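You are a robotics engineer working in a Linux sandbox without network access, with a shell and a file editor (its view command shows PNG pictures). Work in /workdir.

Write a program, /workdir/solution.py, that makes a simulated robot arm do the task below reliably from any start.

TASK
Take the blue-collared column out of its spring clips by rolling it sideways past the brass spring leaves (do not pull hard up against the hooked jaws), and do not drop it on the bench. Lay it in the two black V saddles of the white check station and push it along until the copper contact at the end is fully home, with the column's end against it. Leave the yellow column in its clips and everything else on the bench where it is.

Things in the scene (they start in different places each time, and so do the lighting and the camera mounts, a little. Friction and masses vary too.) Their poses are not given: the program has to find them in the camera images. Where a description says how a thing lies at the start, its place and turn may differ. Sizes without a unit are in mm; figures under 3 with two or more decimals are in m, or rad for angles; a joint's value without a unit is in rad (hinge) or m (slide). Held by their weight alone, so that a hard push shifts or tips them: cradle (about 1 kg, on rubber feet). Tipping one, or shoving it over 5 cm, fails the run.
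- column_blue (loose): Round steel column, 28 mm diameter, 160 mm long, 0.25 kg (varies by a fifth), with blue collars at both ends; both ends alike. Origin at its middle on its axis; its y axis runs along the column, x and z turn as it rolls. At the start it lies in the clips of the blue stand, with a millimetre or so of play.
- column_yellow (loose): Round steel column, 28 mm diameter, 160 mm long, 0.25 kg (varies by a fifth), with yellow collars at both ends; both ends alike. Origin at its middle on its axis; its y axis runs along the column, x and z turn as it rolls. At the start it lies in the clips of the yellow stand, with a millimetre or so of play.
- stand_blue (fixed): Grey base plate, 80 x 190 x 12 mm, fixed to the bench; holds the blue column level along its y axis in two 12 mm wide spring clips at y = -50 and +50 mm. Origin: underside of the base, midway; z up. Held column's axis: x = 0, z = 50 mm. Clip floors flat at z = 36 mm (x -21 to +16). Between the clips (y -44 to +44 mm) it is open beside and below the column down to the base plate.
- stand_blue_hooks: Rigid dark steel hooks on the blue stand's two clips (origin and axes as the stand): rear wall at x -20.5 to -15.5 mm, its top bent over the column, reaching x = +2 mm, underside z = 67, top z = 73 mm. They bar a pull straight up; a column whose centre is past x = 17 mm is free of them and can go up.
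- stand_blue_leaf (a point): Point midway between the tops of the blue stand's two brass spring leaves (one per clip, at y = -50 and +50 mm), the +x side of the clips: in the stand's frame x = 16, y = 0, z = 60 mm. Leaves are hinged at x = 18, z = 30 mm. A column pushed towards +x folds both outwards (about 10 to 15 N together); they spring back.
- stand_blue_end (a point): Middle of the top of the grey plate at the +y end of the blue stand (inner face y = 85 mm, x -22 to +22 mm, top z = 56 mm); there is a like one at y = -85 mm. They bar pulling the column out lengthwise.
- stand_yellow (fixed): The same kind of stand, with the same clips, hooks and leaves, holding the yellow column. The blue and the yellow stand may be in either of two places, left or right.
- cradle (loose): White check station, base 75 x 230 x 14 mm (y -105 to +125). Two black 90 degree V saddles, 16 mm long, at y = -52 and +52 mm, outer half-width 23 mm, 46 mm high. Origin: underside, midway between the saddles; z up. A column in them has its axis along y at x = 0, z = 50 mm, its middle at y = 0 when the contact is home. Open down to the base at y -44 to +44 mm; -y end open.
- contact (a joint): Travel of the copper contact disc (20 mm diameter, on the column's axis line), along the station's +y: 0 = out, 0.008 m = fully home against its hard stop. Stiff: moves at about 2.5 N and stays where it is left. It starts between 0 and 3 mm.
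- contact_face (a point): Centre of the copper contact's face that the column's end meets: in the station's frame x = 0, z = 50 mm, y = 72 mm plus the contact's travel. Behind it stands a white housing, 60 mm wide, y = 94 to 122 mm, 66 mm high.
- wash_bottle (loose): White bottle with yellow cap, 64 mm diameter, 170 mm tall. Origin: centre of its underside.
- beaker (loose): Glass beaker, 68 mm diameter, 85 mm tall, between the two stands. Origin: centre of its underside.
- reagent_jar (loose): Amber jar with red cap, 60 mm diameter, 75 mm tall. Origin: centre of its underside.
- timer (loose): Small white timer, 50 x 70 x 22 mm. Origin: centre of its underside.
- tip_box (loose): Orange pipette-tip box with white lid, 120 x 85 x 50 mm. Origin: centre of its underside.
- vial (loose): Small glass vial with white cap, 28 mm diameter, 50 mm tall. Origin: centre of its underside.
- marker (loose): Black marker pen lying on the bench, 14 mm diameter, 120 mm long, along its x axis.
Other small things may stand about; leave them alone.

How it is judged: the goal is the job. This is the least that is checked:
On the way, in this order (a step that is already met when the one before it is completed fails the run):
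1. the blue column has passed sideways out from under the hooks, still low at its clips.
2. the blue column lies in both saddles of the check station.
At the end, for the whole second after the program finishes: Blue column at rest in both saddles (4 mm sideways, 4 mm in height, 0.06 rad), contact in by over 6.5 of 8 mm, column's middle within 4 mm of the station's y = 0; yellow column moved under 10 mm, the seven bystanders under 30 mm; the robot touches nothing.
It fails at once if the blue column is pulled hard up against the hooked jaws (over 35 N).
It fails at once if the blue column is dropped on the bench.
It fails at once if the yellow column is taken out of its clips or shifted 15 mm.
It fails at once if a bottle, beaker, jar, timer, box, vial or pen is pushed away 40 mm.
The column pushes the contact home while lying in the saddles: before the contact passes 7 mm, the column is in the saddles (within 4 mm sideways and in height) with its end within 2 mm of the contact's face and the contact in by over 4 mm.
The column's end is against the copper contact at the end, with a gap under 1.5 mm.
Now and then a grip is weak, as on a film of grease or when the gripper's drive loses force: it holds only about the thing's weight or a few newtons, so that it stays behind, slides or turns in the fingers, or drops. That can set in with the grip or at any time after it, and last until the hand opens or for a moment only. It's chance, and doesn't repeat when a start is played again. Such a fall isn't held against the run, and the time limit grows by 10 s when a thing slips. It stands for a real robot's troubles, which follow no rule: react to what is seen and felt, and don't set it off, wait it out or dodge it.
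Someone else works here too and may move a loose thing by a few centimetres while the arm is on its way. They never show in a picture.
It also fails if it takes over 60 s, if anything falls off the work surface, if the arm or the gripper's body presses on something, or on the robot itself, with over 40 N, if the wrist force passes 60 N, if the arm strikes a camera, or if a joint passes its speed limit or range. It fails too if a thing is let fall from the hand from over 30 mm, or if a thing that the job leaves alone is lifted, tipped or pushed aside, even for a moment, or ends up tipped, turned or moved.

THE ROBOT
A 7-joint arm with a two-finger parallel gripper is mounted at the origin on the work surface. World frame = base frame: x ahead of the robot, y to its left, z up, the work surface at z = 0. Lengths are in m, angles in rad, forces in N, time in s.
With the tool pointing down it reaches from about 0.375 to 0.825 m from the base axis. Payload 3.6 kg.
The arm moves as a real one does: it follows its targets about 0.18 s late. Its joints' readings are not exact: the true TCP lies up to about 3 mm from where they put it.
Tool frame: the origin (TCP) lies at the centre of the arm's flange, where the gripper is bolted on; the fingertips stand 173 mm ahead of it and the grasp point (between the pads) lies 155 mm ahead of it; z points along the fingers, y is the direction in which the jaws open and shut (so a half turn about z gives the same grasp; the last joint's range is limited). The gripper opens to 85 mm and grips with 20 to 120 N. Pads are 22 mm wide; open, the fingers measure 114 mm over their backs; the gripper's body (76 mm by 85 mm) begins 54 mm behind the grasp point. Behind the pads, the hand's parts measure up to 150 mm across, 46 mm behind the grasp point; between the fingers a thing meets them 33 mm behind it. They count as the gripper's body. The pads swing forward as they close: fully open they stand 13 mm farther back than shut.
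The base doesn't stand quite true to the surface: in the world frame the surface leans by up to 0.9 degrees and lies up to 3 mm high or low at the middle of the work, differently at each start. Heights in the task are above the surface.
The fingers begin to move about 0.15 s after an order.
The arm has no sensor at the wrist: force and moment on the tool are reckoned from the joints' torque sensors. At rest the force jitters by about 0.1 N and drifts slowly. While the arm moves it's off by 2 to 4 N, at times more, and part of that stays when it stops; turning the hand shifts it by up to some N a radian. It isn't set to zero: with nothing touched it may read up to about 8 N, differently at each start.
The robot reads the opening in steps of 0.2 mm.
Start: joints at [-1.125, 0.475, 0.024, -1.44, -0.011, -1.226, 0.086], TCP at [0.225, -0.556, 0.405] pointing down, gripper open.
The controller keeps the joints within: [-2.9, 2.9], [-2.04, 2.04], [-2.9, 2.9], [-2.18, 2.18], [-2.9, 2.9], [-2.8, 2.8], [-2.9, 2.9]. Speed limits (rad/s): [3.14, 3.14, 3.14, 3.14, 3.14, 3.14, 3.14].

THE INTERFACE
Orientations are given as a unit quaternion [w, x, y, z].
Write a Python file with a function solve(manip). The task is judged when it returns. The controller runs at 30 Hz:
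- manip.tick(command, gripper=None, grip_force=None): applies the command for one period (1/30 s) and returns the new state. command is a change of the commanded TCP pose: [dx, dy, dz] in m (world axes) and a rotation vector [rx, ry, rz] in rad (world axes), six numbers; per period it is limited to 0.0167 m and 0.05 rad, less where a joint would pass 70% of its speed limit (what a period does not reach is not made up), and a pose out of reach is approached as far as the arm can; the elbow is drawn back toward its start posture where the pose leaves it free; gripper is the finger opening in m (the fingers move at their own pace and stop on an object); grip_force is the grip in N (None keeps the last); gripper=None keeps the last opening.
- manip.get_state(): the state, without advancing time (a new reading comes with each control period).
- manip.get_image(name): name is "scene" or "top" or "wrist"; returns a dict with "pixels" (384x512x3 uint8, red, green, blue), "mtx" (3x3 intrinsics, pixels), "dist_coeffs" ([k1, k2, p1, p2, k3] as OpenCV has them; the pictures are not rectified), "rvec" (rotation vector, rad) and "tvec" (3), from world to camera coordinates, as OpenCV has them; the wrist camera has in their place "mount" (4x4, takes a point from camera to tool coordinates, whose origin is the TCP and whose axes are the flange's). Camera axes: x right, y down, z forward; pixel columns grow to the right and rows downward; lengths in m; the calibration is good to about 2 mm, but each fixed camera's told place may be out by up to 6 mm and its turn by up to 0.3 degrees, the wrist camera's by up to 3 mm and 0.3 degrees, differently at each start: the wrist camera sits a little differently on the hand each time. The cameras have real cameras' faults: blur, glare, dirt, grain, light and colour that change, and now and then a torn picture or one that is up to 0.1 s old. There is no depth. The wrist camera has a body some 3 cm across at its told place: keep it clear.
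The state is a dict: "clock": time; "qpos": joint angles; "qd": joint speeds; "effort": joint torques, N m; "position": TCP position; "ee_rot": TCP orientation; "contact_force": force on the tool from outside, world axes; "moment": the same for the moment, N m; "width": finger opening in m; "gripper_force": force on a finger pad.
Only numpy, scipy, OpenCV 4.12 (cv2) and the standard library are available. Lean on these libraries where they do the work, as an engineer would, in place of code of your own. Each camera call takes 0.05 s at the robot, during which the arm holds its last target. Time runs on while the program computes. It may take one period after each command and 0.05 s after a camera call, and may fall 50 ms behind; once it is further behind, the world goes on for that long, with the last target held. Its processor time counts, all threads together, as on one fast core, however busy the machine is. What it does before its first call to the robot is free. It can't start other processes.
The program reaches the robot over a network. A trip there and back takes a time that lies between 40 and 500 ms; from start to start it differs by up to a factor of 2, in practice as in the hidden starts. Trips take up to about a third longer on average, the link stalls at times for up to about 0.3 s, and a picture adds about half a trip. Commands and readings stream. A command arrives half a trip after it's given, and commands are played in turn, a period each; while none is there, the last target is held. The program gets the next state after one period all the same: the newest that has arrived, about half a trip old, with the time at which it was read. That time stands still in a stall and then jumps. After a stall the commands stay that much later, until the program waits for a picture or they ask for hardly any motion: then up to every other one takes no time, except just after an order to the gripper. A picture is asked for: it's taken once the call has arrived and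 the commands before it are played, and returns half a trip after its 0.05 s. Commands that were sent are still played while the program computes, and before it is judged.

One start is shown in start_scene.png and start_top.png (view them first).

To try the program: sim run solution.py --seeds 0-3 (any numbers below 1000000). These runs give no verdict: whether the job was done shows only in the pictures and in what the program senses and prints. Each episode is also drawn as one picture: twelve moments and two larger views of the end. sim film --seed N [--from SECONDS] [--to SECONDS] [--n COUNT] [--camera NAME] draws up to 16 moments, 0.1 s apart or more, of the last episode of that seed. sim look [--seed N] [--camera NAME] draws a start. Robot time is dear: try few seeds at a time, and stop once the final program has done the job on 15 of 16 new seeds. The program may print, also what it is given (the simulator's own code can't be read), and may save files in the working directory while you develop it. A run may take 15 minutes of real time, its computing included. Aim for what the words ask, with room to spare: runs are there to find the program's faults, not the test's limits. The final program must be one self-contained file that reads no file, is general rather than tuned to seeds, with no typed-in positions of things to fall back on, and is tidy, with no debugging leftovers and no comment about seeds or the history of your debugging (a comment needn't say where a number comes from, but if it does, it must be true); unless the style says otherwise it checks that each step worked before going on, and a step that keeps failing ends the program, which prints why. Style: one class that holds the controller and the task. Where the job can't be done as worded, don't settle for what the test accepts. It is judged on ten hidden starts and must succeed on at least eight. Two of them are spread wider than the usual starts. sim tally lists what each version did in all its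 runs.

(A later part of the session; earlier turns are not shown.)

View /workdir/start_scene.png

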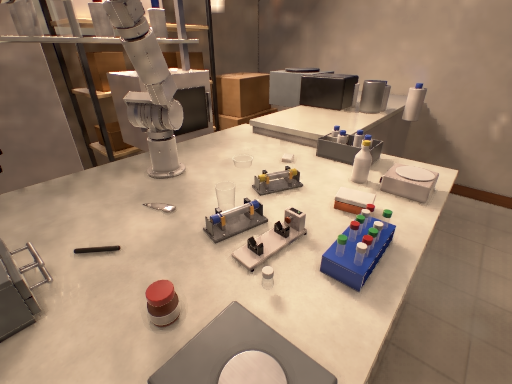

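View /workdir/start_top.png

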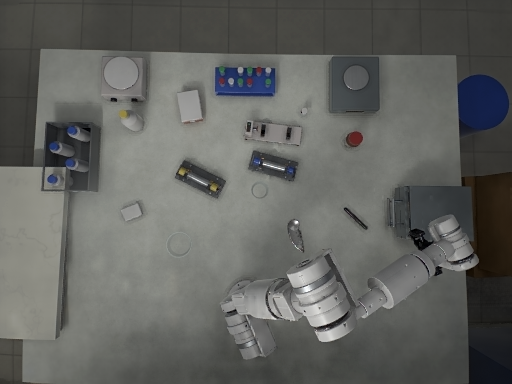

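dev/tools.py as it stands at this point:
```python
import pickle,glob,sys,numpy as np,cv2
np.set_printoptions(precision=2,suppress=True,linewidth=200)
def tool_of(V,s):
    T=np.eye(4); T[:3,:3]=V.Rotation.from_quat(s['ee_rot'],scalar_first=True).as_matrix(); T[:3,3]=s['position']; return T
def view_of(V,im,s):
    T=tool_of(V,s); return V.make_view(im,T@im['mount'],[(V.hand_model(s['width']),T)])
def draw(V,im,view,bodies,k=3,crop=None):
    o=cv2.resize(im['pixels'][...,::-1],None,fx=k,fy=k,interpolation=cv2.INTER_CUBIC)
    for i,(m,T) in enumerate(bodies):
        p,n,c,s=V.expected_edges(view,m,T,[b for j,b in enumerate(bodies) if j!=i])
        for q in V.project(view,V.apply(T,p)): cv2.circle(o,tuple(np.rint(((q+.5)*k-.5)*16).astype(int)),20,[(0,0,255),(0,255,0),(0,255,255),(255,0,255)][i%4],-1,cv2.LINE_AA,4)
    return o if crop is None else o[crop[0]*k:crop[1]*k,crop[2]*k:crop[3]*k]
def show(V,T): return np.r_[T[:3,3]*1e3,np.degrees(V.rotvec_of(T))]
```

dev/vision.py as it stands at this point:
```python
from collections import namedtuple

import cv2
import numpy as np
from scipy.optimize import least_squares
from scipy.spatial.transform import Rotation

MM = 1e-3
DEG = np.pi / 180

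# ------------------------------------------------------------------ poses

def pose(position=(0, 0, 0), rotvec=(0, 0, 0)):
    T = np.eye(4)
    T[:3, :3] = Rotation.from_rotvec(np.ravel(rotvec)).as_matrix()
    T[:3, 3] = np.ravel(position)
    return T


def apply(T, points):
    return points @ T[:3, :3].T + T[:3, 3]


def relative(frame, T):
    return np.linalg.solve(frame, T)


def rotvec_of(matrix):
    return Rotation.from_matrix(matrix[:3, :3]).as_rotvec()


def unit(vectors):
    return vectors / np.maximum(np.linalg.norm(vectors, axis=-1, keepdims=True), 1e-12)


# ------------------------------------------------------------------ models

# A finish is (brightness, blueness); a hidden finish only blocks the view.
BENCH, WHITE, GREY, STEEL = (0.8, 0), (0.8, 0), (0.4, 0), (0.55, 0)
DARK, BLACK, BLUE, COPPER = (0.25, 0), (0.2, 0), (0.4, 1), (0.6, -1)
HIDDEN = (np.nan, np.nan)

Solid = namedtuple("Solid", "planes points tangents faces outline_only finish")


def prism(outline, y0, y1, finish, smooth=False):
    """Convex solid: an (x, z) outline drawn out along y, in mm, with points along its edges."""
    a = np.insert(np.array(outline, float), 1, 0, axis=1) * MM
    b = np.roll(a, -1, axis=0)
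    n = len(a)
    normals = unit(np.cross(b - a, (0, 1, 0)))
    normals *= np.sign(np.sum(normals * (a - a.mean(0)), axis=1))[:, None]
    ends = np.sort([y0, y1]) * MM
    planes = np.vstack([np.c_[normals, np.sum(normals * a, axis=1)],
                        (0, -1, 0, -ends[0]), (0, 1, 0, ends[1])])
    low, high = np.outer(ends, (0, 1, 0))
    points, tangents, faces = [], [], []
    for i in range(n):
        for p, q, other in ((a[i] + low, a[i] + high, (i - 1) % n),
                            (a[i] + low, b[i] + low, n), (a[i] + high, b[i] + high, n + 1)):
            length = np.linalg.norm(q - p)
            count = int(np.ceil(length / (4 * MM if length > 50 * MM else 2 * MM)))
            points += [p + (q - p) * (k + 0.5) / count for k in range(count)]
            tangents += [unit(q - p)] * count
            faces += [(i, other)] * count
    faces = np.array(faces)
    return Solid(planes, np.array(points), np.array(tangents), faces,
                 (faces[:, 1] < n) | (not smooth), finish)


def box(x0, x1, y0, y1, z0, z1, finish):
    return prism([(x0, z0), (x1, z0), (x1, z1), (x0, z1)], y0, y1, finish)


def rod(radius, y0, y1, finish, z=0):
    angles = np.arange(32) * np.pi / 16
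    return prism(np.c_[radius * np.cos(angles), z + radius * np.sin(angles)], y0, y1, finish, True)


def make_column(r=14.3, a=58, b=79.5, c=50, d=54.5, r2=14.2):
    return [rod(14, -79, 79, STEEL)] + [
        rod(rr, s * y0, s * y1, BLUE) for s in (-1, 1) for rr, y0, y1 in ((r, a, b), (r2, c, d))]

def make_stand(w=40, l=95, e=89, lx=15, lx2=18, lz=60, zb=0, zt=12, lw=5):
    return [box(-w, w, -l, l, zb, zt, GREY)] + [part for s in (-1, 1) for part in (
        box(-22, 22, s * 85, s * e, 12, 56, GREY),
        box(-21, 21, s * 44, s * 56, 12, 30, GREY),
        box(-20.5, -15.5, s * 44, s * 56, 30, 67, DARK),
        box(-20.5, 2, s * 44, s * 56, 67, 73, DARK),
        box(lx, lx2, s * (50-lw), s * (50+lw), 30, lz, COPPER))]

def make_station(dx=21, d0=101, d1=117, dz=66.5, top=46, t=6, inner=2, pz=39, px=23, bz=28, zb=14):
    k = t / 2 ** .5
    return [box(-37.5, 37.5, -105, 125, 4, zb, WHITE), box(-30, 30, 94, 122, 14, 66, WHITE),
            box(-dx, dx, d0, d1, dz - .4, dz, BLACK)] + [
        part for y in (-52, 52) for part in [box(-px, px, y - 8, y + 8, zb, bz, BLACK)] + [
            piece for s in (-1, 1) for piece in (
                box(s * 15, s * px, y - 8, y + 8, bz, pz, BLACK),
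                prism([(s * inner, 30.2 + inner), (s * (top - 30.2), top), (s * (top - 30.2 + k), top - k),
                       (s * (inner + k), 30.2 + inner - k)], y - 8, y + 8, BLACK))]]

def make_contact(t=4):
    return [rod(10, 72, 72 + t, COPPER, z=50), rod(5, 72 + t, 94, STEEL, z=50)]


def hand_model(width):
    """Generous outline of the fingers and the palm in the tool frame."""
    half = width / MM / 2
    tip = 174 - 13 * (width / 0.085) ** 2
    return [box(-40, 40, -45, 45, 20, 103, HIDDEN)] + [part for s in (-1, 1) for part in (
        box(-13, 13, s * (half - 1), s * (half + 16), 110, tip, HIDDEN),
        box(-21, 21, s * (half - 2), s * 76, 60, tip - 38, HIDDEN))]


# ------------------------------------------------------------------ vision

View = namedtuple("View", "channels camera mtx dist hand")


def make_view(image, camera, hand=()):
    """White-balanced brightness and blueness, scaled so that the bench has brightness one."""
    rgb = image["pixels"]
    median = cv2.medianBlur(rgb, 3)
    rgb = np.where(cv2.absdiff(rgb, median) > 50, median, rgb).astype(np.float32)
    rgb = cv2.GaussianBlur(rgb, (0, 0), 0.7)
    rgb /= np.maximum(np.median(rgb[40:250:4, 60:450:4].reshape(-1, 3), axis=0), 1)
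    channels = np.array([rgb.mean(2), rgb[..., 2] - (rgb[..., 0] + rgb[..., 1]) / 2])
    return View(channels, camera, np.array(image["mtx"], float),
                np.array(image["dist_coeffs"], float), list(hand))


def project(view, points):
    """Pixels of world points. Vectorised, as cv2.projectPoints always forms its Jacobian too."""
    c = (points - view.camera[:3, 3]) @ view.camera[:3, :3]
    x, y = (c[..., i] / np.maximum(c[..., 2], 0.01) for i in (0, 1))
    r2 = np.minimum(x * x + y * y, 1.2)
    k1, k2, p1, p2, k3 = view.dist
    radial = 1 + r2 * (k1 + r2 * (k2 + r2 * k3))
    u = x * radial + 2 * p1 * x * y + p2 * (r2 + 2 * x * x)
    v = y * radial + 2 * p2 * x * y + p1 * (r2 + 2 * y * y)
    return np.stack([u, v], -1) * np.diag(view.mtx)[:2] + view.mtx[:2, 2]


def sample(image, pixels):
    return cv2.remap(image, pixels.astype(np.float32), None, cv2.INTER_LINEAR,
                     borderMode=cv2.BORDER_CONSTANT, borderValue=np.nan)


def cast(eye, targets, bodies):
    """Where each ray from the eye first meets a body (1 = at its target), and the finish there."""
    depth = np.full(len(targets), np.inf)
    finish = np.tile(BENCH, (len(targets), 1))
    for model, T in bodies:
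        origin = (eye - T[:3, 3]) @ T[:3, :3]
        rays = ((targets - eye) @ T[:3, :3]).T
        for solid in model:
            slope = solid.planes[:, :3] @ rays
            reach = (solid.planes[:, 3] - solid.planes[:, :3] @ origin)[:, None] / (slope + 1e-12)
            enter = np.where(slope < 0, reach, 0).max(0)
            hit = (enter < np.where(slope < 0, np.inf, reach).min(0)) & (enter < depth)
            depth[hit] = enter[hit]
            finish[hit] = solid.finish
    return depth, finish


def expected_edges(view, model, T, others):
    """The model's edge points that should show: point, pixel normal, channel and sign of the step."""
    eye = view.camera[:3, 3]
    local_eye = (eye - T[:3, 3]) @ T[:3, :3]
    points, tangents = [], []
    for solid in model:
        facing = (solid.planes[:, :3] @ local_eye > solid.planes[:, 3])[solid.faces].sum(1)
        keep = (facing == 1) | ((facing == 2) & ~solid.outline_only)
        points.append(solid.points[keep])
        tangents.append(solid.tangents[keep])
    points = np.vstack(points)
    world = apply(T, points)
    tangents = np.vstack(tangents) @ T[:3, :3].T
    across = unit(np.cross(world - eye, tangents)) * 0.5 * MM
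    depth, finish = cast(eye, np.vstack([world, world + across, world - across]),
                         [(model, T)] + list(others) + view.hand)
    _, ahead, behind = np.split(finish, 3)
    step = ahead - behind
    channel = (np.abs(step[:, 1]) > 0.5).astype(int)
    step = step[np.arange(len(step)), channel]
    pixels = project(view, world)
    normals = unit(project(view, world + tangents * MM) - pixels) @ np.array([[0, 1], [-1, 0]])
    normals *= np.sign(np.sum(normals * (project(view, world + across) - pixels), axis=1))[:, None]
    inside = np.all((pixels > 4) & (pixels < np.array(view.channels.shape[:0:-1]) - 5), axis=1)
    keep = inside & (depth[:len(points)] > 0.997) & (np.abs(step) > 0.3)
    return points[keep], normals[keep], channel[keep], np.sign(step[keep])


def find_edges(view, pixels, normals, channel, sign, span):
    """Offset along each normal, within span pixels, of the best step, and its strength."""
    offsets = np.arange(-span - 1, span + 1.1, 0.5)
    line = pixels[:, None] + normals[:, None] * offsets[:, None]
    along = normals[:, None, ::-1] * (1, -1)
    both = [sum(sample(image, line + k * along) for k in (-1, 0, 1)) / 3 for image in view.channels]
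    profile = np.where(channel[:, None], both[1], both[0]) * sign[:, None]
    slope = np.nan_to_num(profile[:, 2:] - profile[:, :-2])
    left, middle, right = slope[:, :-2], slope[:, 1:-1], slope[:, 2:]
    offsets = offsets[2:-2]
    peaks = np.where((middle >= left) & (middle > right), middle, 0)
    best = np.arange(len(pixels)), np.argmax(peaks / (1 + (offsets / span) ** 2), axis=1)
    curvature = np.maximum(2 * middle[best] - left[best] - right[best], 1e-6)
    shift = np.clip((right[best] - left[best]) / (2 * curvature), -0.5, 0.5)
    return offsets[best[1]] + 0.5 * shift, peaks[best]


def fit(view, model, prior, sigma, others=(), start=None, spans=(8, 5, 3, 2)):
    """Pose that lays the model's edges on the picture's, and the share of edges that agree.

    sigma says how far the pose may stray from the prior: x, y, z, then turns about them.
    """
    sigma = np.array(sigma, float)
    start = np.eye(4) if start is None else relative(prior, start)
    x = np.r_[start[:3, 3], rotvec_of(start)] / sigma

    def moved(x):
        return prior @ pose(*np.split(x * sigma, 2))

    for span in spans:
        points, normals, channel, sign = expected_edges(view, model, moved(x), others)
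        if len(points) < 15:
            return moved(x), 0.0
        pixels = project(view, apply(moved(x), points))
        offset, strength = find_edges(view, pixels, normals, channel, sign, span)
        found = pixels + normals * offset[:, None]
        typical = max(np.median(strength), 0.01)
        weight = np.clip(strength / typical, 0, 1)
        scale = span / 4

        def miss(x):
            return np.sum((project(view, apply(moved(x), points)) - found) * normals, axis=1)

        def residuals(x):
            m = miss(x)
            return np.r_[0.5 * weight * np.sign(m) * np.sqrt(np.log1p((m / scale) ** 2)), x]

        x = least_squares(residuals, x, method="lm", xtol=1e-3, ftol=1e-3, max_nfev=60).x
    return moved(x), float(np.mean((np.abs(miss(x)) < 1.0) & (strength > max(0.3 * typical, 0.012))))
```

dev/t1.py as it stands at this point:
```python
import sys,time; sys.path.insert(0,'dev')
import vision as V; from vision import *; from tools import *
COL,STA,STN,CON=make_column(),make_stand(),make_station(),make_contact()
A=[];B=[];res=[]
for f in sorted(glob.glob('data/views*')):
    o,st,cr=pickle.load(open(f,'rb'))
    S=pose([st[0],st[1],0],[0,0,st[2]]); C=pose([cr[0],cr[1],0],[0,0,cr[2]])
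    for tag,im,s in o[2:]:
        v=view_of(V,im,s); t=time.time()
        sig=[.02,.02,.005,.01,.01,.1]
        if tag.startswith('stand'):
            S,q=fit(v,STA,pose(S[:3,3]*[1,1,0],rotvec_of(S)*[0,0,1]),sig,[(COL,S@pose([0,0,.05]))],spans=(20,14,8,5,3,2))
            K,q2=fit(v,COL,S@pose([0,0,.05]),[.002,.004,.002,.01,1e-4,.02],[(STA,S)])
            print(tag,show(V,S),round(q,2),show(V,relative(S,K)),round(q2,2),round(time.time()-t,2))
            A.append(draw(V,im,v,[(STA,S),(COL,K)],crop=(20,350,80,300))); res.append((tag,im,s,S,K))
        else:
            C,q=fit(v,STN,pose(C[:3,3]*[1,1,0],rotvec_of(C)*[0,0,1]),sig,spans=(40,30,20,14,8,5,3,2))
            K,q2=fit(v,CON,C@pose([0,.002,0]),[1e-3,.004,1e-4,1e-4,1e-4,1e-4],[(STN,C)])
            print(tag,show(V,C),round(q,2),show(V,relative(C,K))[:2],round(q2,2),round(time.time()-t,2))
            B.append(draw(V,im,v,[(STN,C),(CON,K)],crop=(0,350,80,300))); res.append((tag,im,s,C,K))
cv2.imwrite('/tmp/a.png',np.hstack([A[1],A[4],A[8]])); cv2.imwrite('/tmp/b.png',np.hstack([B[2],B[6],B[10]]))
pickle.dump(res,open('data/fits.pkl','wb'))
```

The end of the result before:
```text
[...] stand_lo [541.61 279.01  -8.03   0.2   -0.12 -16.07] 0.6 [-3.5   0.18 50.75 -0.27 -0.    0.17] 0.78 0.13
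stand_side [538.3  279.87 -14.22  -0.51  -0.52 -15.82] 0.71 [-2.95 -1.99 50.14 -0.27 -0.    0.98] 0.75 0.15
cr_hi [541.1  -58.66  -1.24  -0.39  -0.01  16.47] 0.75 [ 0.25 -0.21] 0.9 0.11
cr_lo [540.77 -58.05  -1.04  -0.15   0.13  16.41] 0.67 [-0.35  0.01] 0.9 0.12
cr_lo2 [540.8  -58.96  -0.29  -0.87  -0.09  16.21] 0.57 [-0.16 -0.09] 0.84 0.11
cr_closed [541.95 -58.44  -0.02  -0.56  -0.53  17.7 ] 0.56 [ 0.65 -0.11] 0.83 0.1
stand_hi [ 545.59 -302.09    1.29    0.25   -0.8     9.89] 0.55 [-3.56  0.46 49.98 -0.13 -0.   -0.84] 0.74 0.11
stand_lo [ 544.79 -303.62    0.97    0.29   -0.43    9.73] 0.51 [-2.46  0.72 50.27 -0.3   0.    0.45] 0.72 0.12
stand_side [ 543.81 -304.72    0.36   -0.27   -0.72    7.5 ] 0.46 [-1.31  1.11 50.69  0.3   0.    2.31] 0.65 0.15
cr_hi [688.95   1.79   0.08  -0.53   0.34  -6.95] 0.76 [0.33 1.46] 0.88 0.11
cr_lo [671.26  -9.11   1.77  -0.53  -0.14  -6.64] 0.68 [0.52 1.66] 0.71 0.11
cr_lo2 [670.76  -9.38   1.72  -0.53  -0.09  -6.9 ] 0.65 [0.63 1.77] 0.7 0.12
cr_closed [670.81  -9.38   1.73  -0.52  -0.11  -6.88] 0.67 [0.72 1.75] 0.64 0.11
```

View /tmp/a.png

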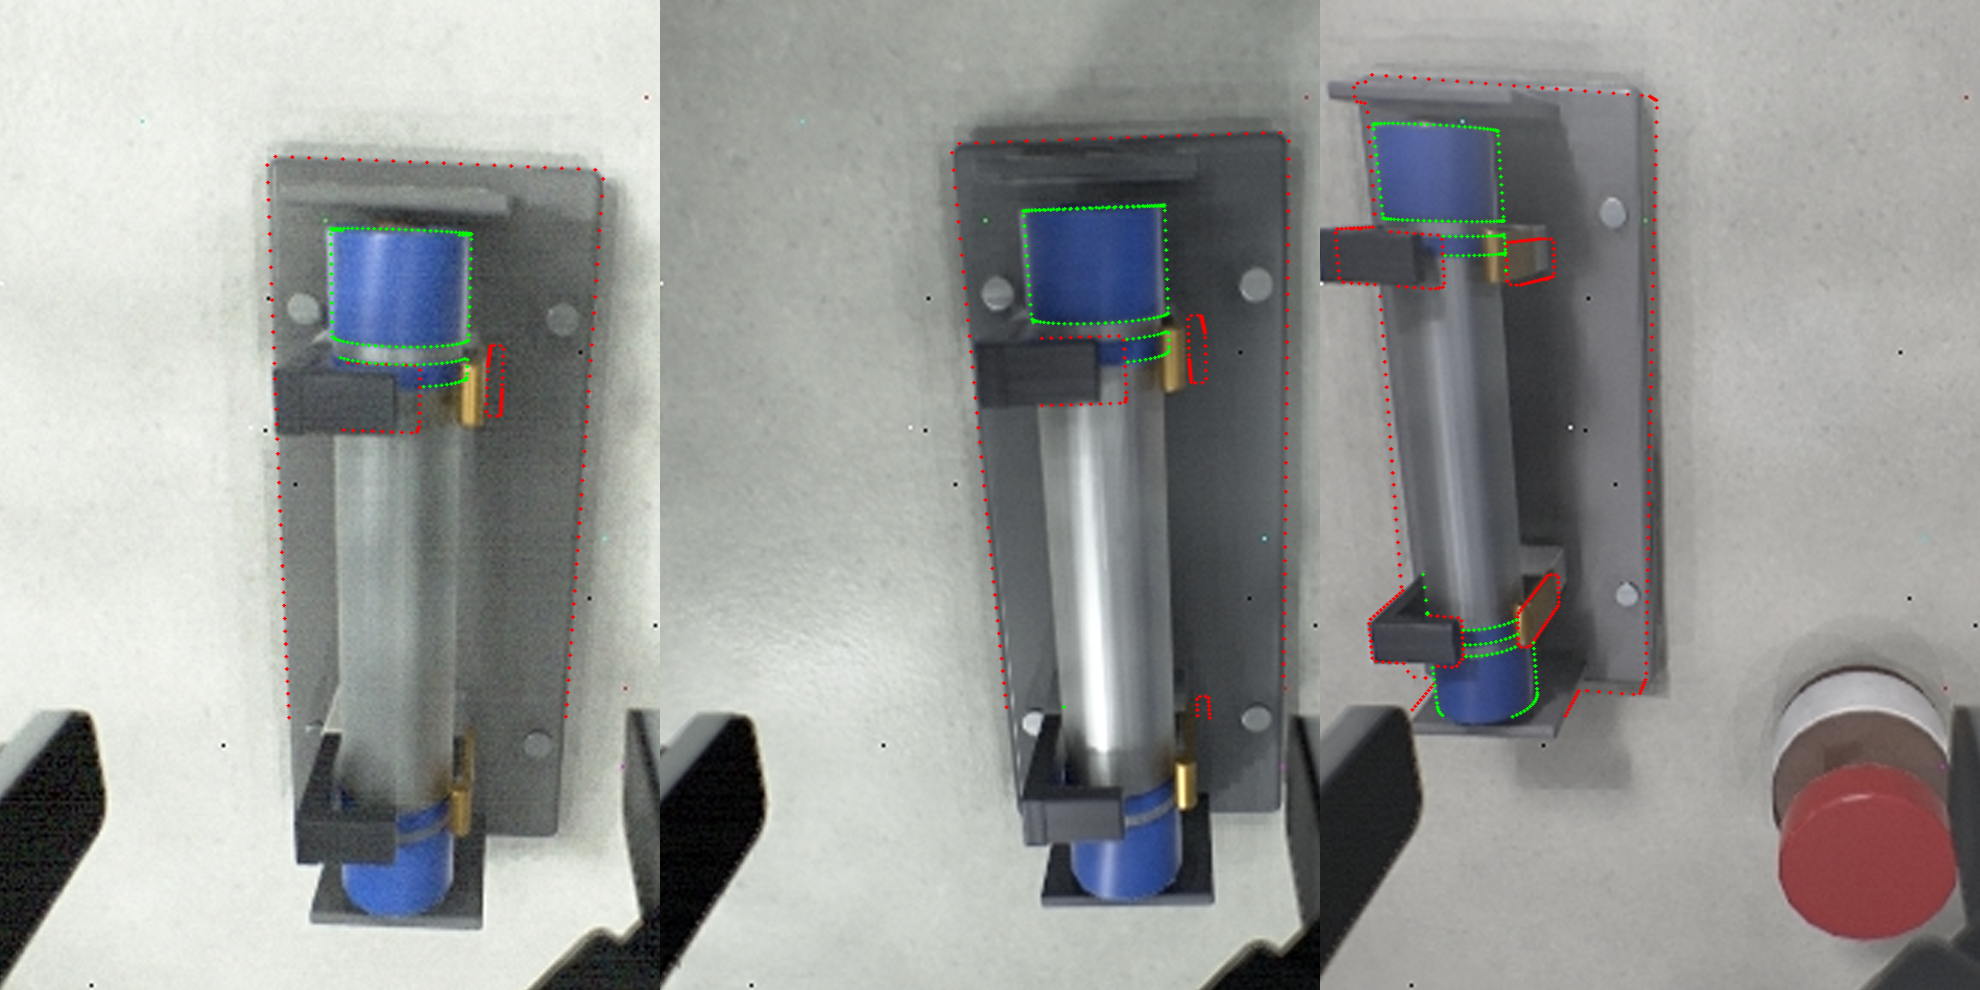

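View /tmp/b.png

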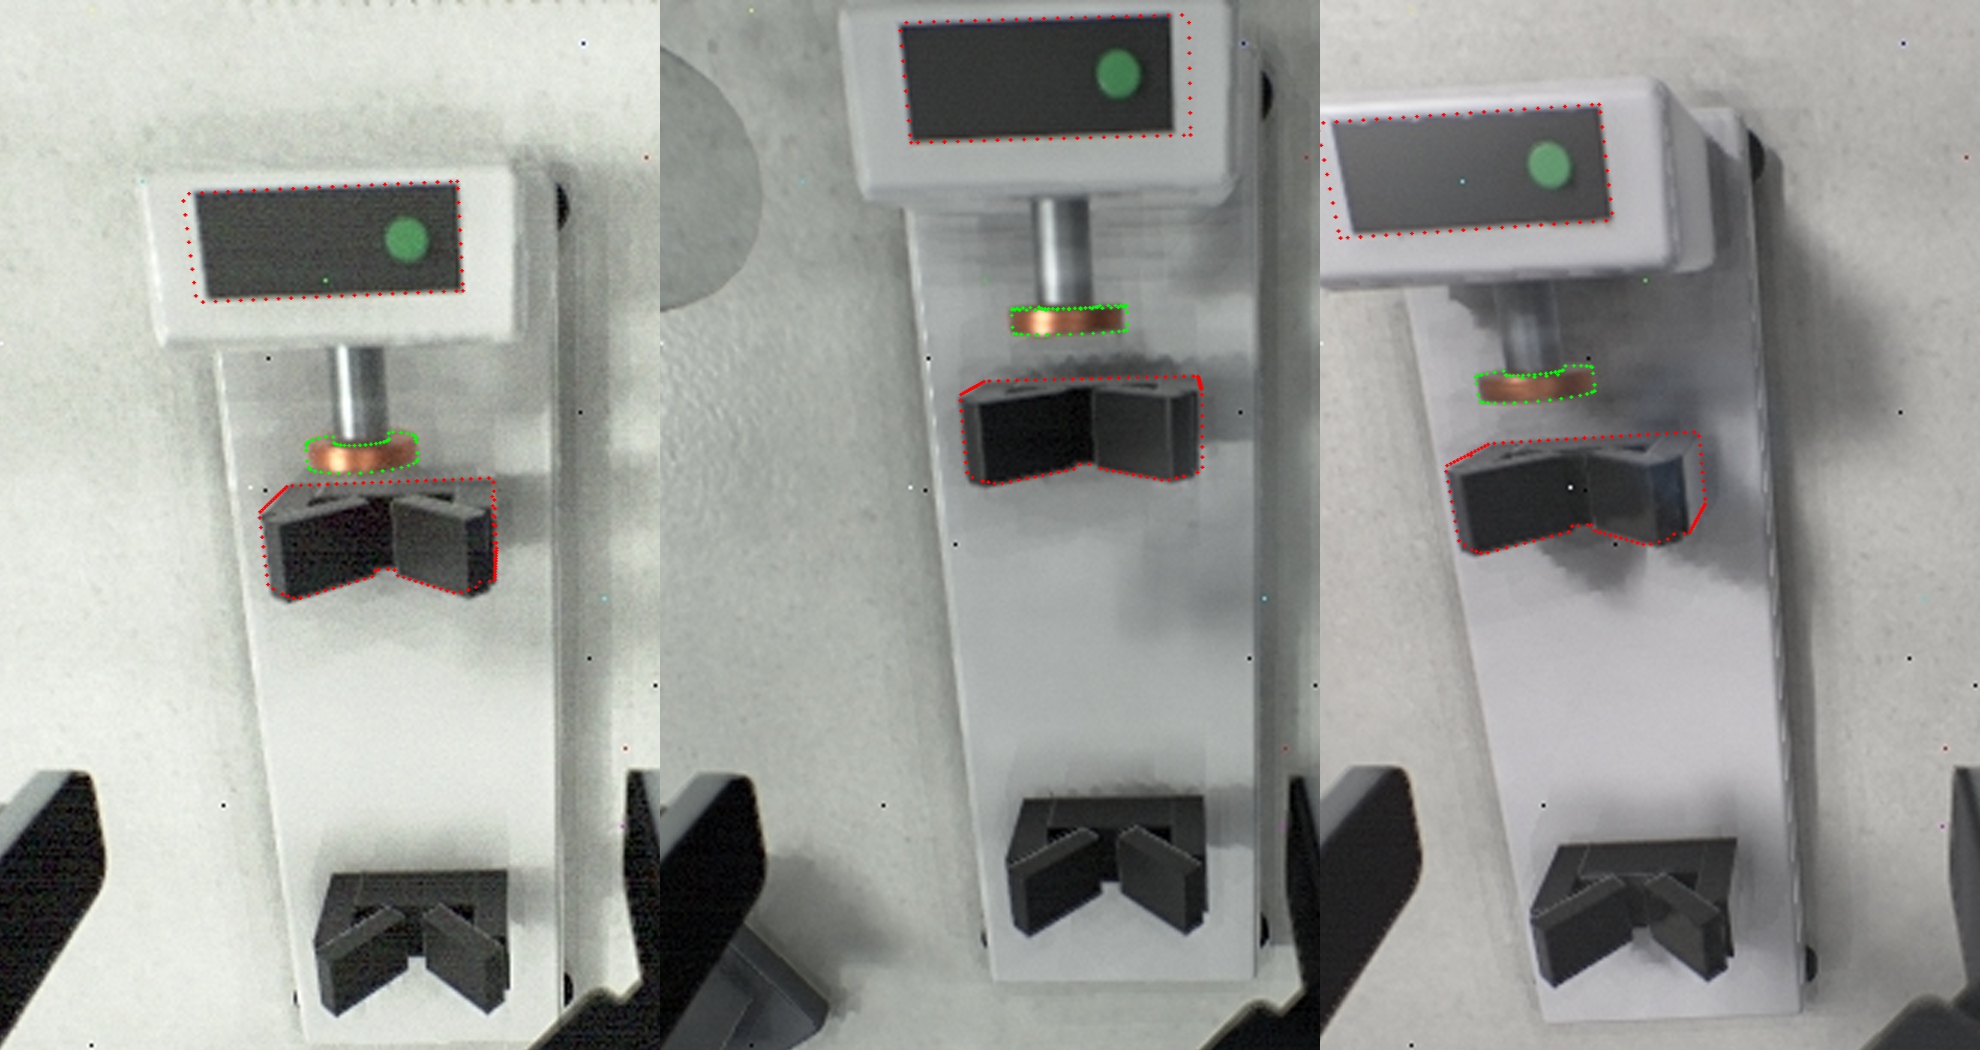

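```bash
cd /workdir; python3 - <<'E'
s=open('dev/vision.py').read()
s=s.replace("def make_stand(w=40, l=95, e=89,","def make_stand(x0=-35, x1=45, l=95, e=89,").replace("box(-w, w, -l, l, zb, zt, GREY)","box(x0, x1, -l, l, zb, zt, GREY)")
s=s.replace("dx=21, d0=101, d1=117","dx=20, d0=102, d1=118")
s=s.replace("box(-40, 40, -45, 45, 20, 103, HIDDEN)","box(-18, 18, -45, 45, 20, 97, HIDDEN)").replace("box(-21, 21, s * (half - 2), s * 76, 60, tip - 38, HIDDEN)","box(-17, 17, s * (half - 4), s * 70, 60, tip - 40, HIDDEN)")
open('dev/vision.py','w').write(s)
E
cat > dev/calib.py <<'E'
import sys,time,inspect; sys.path.insert(0,'dev')
import vision as V; from vision import *; from tools import *
res=pickle.load(open('data/fits.pkl','rb'))
def cost(v,m,T,oth):
    p,n,c,s=expected_edges(v,m,T,oth); off,st=find_edges(v,project(v,apply(T,p)),n,c,s,3)
    w=np.clip(st/np.median(st),0,1); return np.sum(w*np.log1p((off/.5)**2))/w.sum()
def run(maker,items,sig,names,rounds=2):
    P={k:v.default for k,v in inspect.signature(maker).parameters.items()}
    for r in range(rounds):
        for k in names:
            cs=[]; ds=np.array([-1.5,-.75,-.3,0,.3,.75,1.5])
            for d in ds:
                m=maker(**{**P,k:P[k]+d}); cs.append(np.mean([cost(v,m,fit(v,m,T0,sig,o,start=T,spans=(2,))[0],o) for v,T0,T,o in items]))
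            P[k]=round(P[k]+ds[np.argmin(cs)],2); print(k,P[k],np.round(cs,3).tolist(),flush=True)
        m=maker(**P); items=[(v,T0,fit(v,m,T0,sig,o,start=T,spans=(3,2))[0],o) for v,T0,T,o in items]
    print(P)
flat=lambda T:pose(T[:3,3]*[1,1,0],rotvec_of(T)*[0,0,1])
sig=[.02,.02,.005,.01,.01,.1]; w=sys.argv[1]
if w=='stn': run(make_station,[(view_of(V,im,s),flat(C),C,[]) for t,im,s,C,K in res if t in('cr_hi','cr_lo','cr_lo2')],sig,'dx d0 d1 dz top t pz px bz zb'.split())
if w=='sta': run(make_stand,[(view_of(V,im,s),flat(C),C,[(make_column(),K)]) for t,im,s,C,K in res if t[0]=='s'],sig,'x0 x1 l e lx lx2 lz lw zb zt'.split())
if w=='col': run(make_column,[(view_of(V,im,s),C@pose([0,0,.05]),K,[(make_stand(),C)]) for t,im,s,C,K in res if t[0]=='s'],[.002,.004,.001,.005,1e-4,.02],'r a b c d'.split())
E
export OMP_NUM_THREADS=1 OPENBLAS_NUM_THREADS=1; python3 dev/t1.py; for w in stn sta col; do python3 dev/calib.py $w > /tmp/$w.txt & done; wait; cat /tmp/{stn,sta,col}.txt
```

View /tmp/a.png

```text
stand_hi [ 523.4  -340.86   -5.19    0.44    0.46   16.04] 0.86 [ 0.24  1.56 50.42 -0.55  0.   -0.68] 0.76 0.13
stand_lo [ 523.16 -341.7    -4.99    0.18    0.33   15.99] 0.76 [ 0.38  1.18 49.32 -0.53 -0.   -0.58] 0.73 0.13
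stand_side [ 524.2  -341.62   -4.3     0.46   -0.15   15.99] 0.66 [ 0.98  1.67 50.48 -0.21 -0.   -0.03] 0.73 0.12
cr_hi [ 677.89 -110.99   -2.88   -0.01    0.05    6.67] 0.89 [0.83 0.14] 0.77 0.12
cr_lo [ 677.89 -111.8    -2.37    0.05    0.16    6.62] 0.86 [0.26 0.  ] 0.68 0.1
cr_lo2 [ 677.79 -111.98   -2.17    0.06    0.36    6.64] 0.87 [ 0.02 -0.05] 0.94 0.11
cr_closed [ 677.96 -112.02   -1.96    0.01    0.24    6.66] 0.82 [0.09 0.02] 0.92 0.1
stand_hi [534.59 280.82  -7.39  -0.19  -0.17 -15.66] 0.83 [-0.01 -0.04 51.89 -0.1   0.   -0.2 ] 0.77 0.11
stand_lo [537.   280.08  -6.07  -0.23  -0.02 -15.77] 0.75 [-0.57  0.09 51.56 -0.05  0.   -0.36] 0.75 0.12
stand_side [536.74 280.33  -5.95  -0.08  -0.68 -15.96] 0.71 [ 0.7  -0.49 49.1  -0.75 -0.    0.31] 0.67 0.13
cr_hi [541.16 -59.45  -3.39  -0.44  -0.38  16.72] 0.82 [0.49 0.38] 0.94 0.13
cr_lo [540.78 -58.91  -3.32  -0.48  -0.46  16.77] 0.82 [0.19 0.36] 0.98 0.11
cr_lo2 [540.94 -59.19  -2.96  -0.5   -0.52  16.74] 0.81 [0.37 0.37] 0.86 0.12
cr_closed [541.31 -59.25  -2.54  -0.58  -0.43  16.82] 0.77 [0.34 0.35] 0.85 0.11
stand_hi [ 540.59 -303.16    0.78    0.15    0.27   10.02] 0.78 [-0.49  0.61 50.62 -0.06 -0.   -0.1 ] 0.76 0.14
stand_lo [ 539.73 -304.65    0.38   -0.01    0.45    9.97] 0.73 [ 0.27  0.6  50.57 -0.21 -0.   -0.97] 0.76 0.15
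stand_side [ 541.68 -303.35    2.      0.44   -0.26    9.98] 0.66 [ 0.4   0.18 49.29 -0.12  0.   -0.25] 0.74 0.13
cr_hi [688.63   1.05  -1.86  -0.57   0.67  -7.25] 0.88 [0.25 2.16] 1.0 0.11
cr_lo [669.75  -9.26  -0.84  -0.09   0.46  -7.29] 0.72 [0.61 2.2 ] 0.76 0.13
cr_lo2 [669.77  -9.48  -0.65   0.01   0.53  -7.31] 0.74 [0.61 2.29] 0.65 0.12
cr_closed [669.87  -9.45  -0.59   0.05   0.44  -7.32] 0.78 [0.63 2.3 ] 0.63 0.12
dx 20.0 [0.627, 0.615, 0.555, 0.502, 0.508, 0.598, 0.648]
d0 102.3 [0.642, 0.707, 0.584, 0.502, 0.489, 0.597, 0.735]
d1 118.3 [0.606, 0.688, 0.561, 0.489, 0.482, 0.59, 0.695]
dz 66.8 [0.576, 0.576, 0.483, 0.482, 0.48, 0.484, 0.48]
top 47.5 [0.45, 0.444, 0.46, 0.48, 0.471, 0.436, 0.356]
t 6.75 [0.408, 0.387, 0.364, 0.356, 0.338, 0.313, 0.33]
pz 39.75 [0.34, 0.327, 0.32, 0.313, 0.31, 0.309, 0.321]
px 23.0 [0.672, 0.483, 0.311, 0.309, 0.427, 0.642, 0.924]
bz 28.0 [0.322, 0.315, 0.311, 0.309, 0.314, 0.316, 0.321]
zb 14.3 [0.407, 0.349, 0.323, 0.309, 0.302, 0.313, 0.373]
dx 20.0 [0.445, 0.429, 0.36, 0.303, 0.31, 0.4, 0.477]
d0 102.3 [0.458, 0.489, 0.368, 0.303, 0.317, 0.439, 0.54]
d1 118.0 [0.513, 0.404, 0.297, 0.303, 0.373, 0.479, 0.394]
dz 67.55 [0.347, 0.31, 0.301, 0.297, 0.294, 0.293, 0.301]
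top 47.8 [0.45, 0.408, 0.36, 0.293, 0.268, 0.384, 0.637]
t 6.45 [0.305, 0.275, 0.259, 0.268, 0.295, 0.33, 0.429]
pz 39.75 [0.277, 0.265, 0.26, 0.259, 0.261, 0.269, 0.284]
px 23.0 [0.582, 0.422, 0.272, 0.259, 0.383, 0.609, 0.871]
bz 28.0 [0.275, 0.268, 0.263, 0.259, 0.261, 0.265, 0.271]
zb 14.3 [0.36, 0.298, 0.269, 0.259, 0.261, 0.279, 0.344]
{'dx': np.float64(20.0), 'd0': np.float64(102.3), 'd1': np.float64(118.0), 'dz': np.float64(67.55), 'top': np.float64(47.8), 't': np.float64(6.45), 'inner': 2, 'pz': np.float64(39.75), 'px': np.float64(23.0), 'bz': np.float64(28.0), 'zb': np.float64(14.3)}
x0 -34.25 [0.929, 0.814, 0.77, 0.755, 0.735, 0.731, 0.781]
x1 44.7 [0.821, 0.758, 0.731, 0.731, 0.748, 0.793, 0.859]
l 94.7 [0.797, 0.724, 0.721, 0.731, 0.746, 0.777, 0.842]
e 89.0 [0.785, 0.738, 0.722, 0.721, 0.728, 0.754, 0.825]
lx 13.5 [0.646, 0.662, 0.694, 0.721, 0.745, 0.769, 0.713]
lx2 17.7 [0.741, 0.644, 0.634, 0.646, 0.671, 0.707, 0.768]
lz 60.75 [0.646, 0.641, 0.637, 0.634, 0.636, 0.631, 0.631]
lw 5.75 [0.654, 0.648, 0.642, 0.631, 0.625, 0.623, 0.651]
zb 1.5 [0.626, 0.625, 0.625, 0.623, 0.622, 0.623, 0.622]
zt 10.5 [0.601, 0.603, 0.621, 0.622, 0.622, 0.642, 0.662]
x0 -34.55 [0.651, 0.578, 0.565, 0.594, 0.643, 0.742, 0.855]
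x1 44.7 [0.777, 0.638, 0.583, 0.565, 0.575, 0.636, 0.742]
l 94.7 [0.724, 0.616, 0.583, 0.565, 0.57, 0.605, 0.696]
e 88.7 [0.654, 0.572, 0.563, 0.565, 0.582, 0.623, 0.71]
lx 13.8 [0.635, 0.607, 0.576, 0.563, 0.561, 0.578, 0.627]
lx2 17.7 [0.698, 0.61, 0.569, 0.561, 0.58, 0.626, 0.699]
lz 61.05 [0.575, 0.563, 0.561, 0.561, 0.559, 0.564, 0.574]
lw 5.45 [0.576, 0.562, 0.558, 0.559, 0.572, 0.605, 0.639]
zb 3.0 [0.587, 0.563, 0.559, 0.558, 0.557, 0.557, 0.553]
zt 10.5 [0.594, 0.566, 0.557, 0.553, 0.561, 0.561, 0.605]
{'x0': np.float64(-34.55), 'x1': np.float64(44.7), 'l': np.float64(94.7), 'e': np.float64(88.7), 'lx': np.float64(13.8), 'lx2': np.float64(17.7), 'lz': np.float64(61.05), 'zb': np.float64(3.0), 'zt': np.float64(10.5), 'lw': np.float64(5.45)}
r 12.8 [0.561, 0.57, 0.608, 0.798, 0.802, 0.817, 0.97]
a 56.5 [0.561, 0.561, 0.561, 0.561, 0.561, 0.561, 0.561]
b 79.8 [0.564, 0.564, 0.594, 0.561, 0.543, 0.66, 1.074]
c 49.7 [0.952, 0.691, 0.535, 0.543, 0.6, 0.745, 0.923]
d 54.8 [0.972, 0.79, 0.658, 0.535, 0.515, 0.602, 0.847]
r 11.3 [0.453, 0.467, 0.478, 0.477, 0.493, 0.497, 1.225]
a 55.0 [0.453, 0.453, 0.453, 0.453, 0.453, 0.453, 0.453]
b 79.8 [0.519, 0.518, 0.505, 0.453, 0.513, 0.7, 1.114]
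c 50.0 [0.938, 0.742, 0.552, 0.453, 0.428, 0.536, 0.786]
d 54.8 [0.86, 0.629, 0.472, 0.428, 0.459, 0.603, 0.858]
{'r': np.float64(11.3), 'a': np.float64(55.0), 'b': np.float64(79.8), 'c': np.float64(50.0), 'd': np.float64(54.8), 'r2': 14.2}
```

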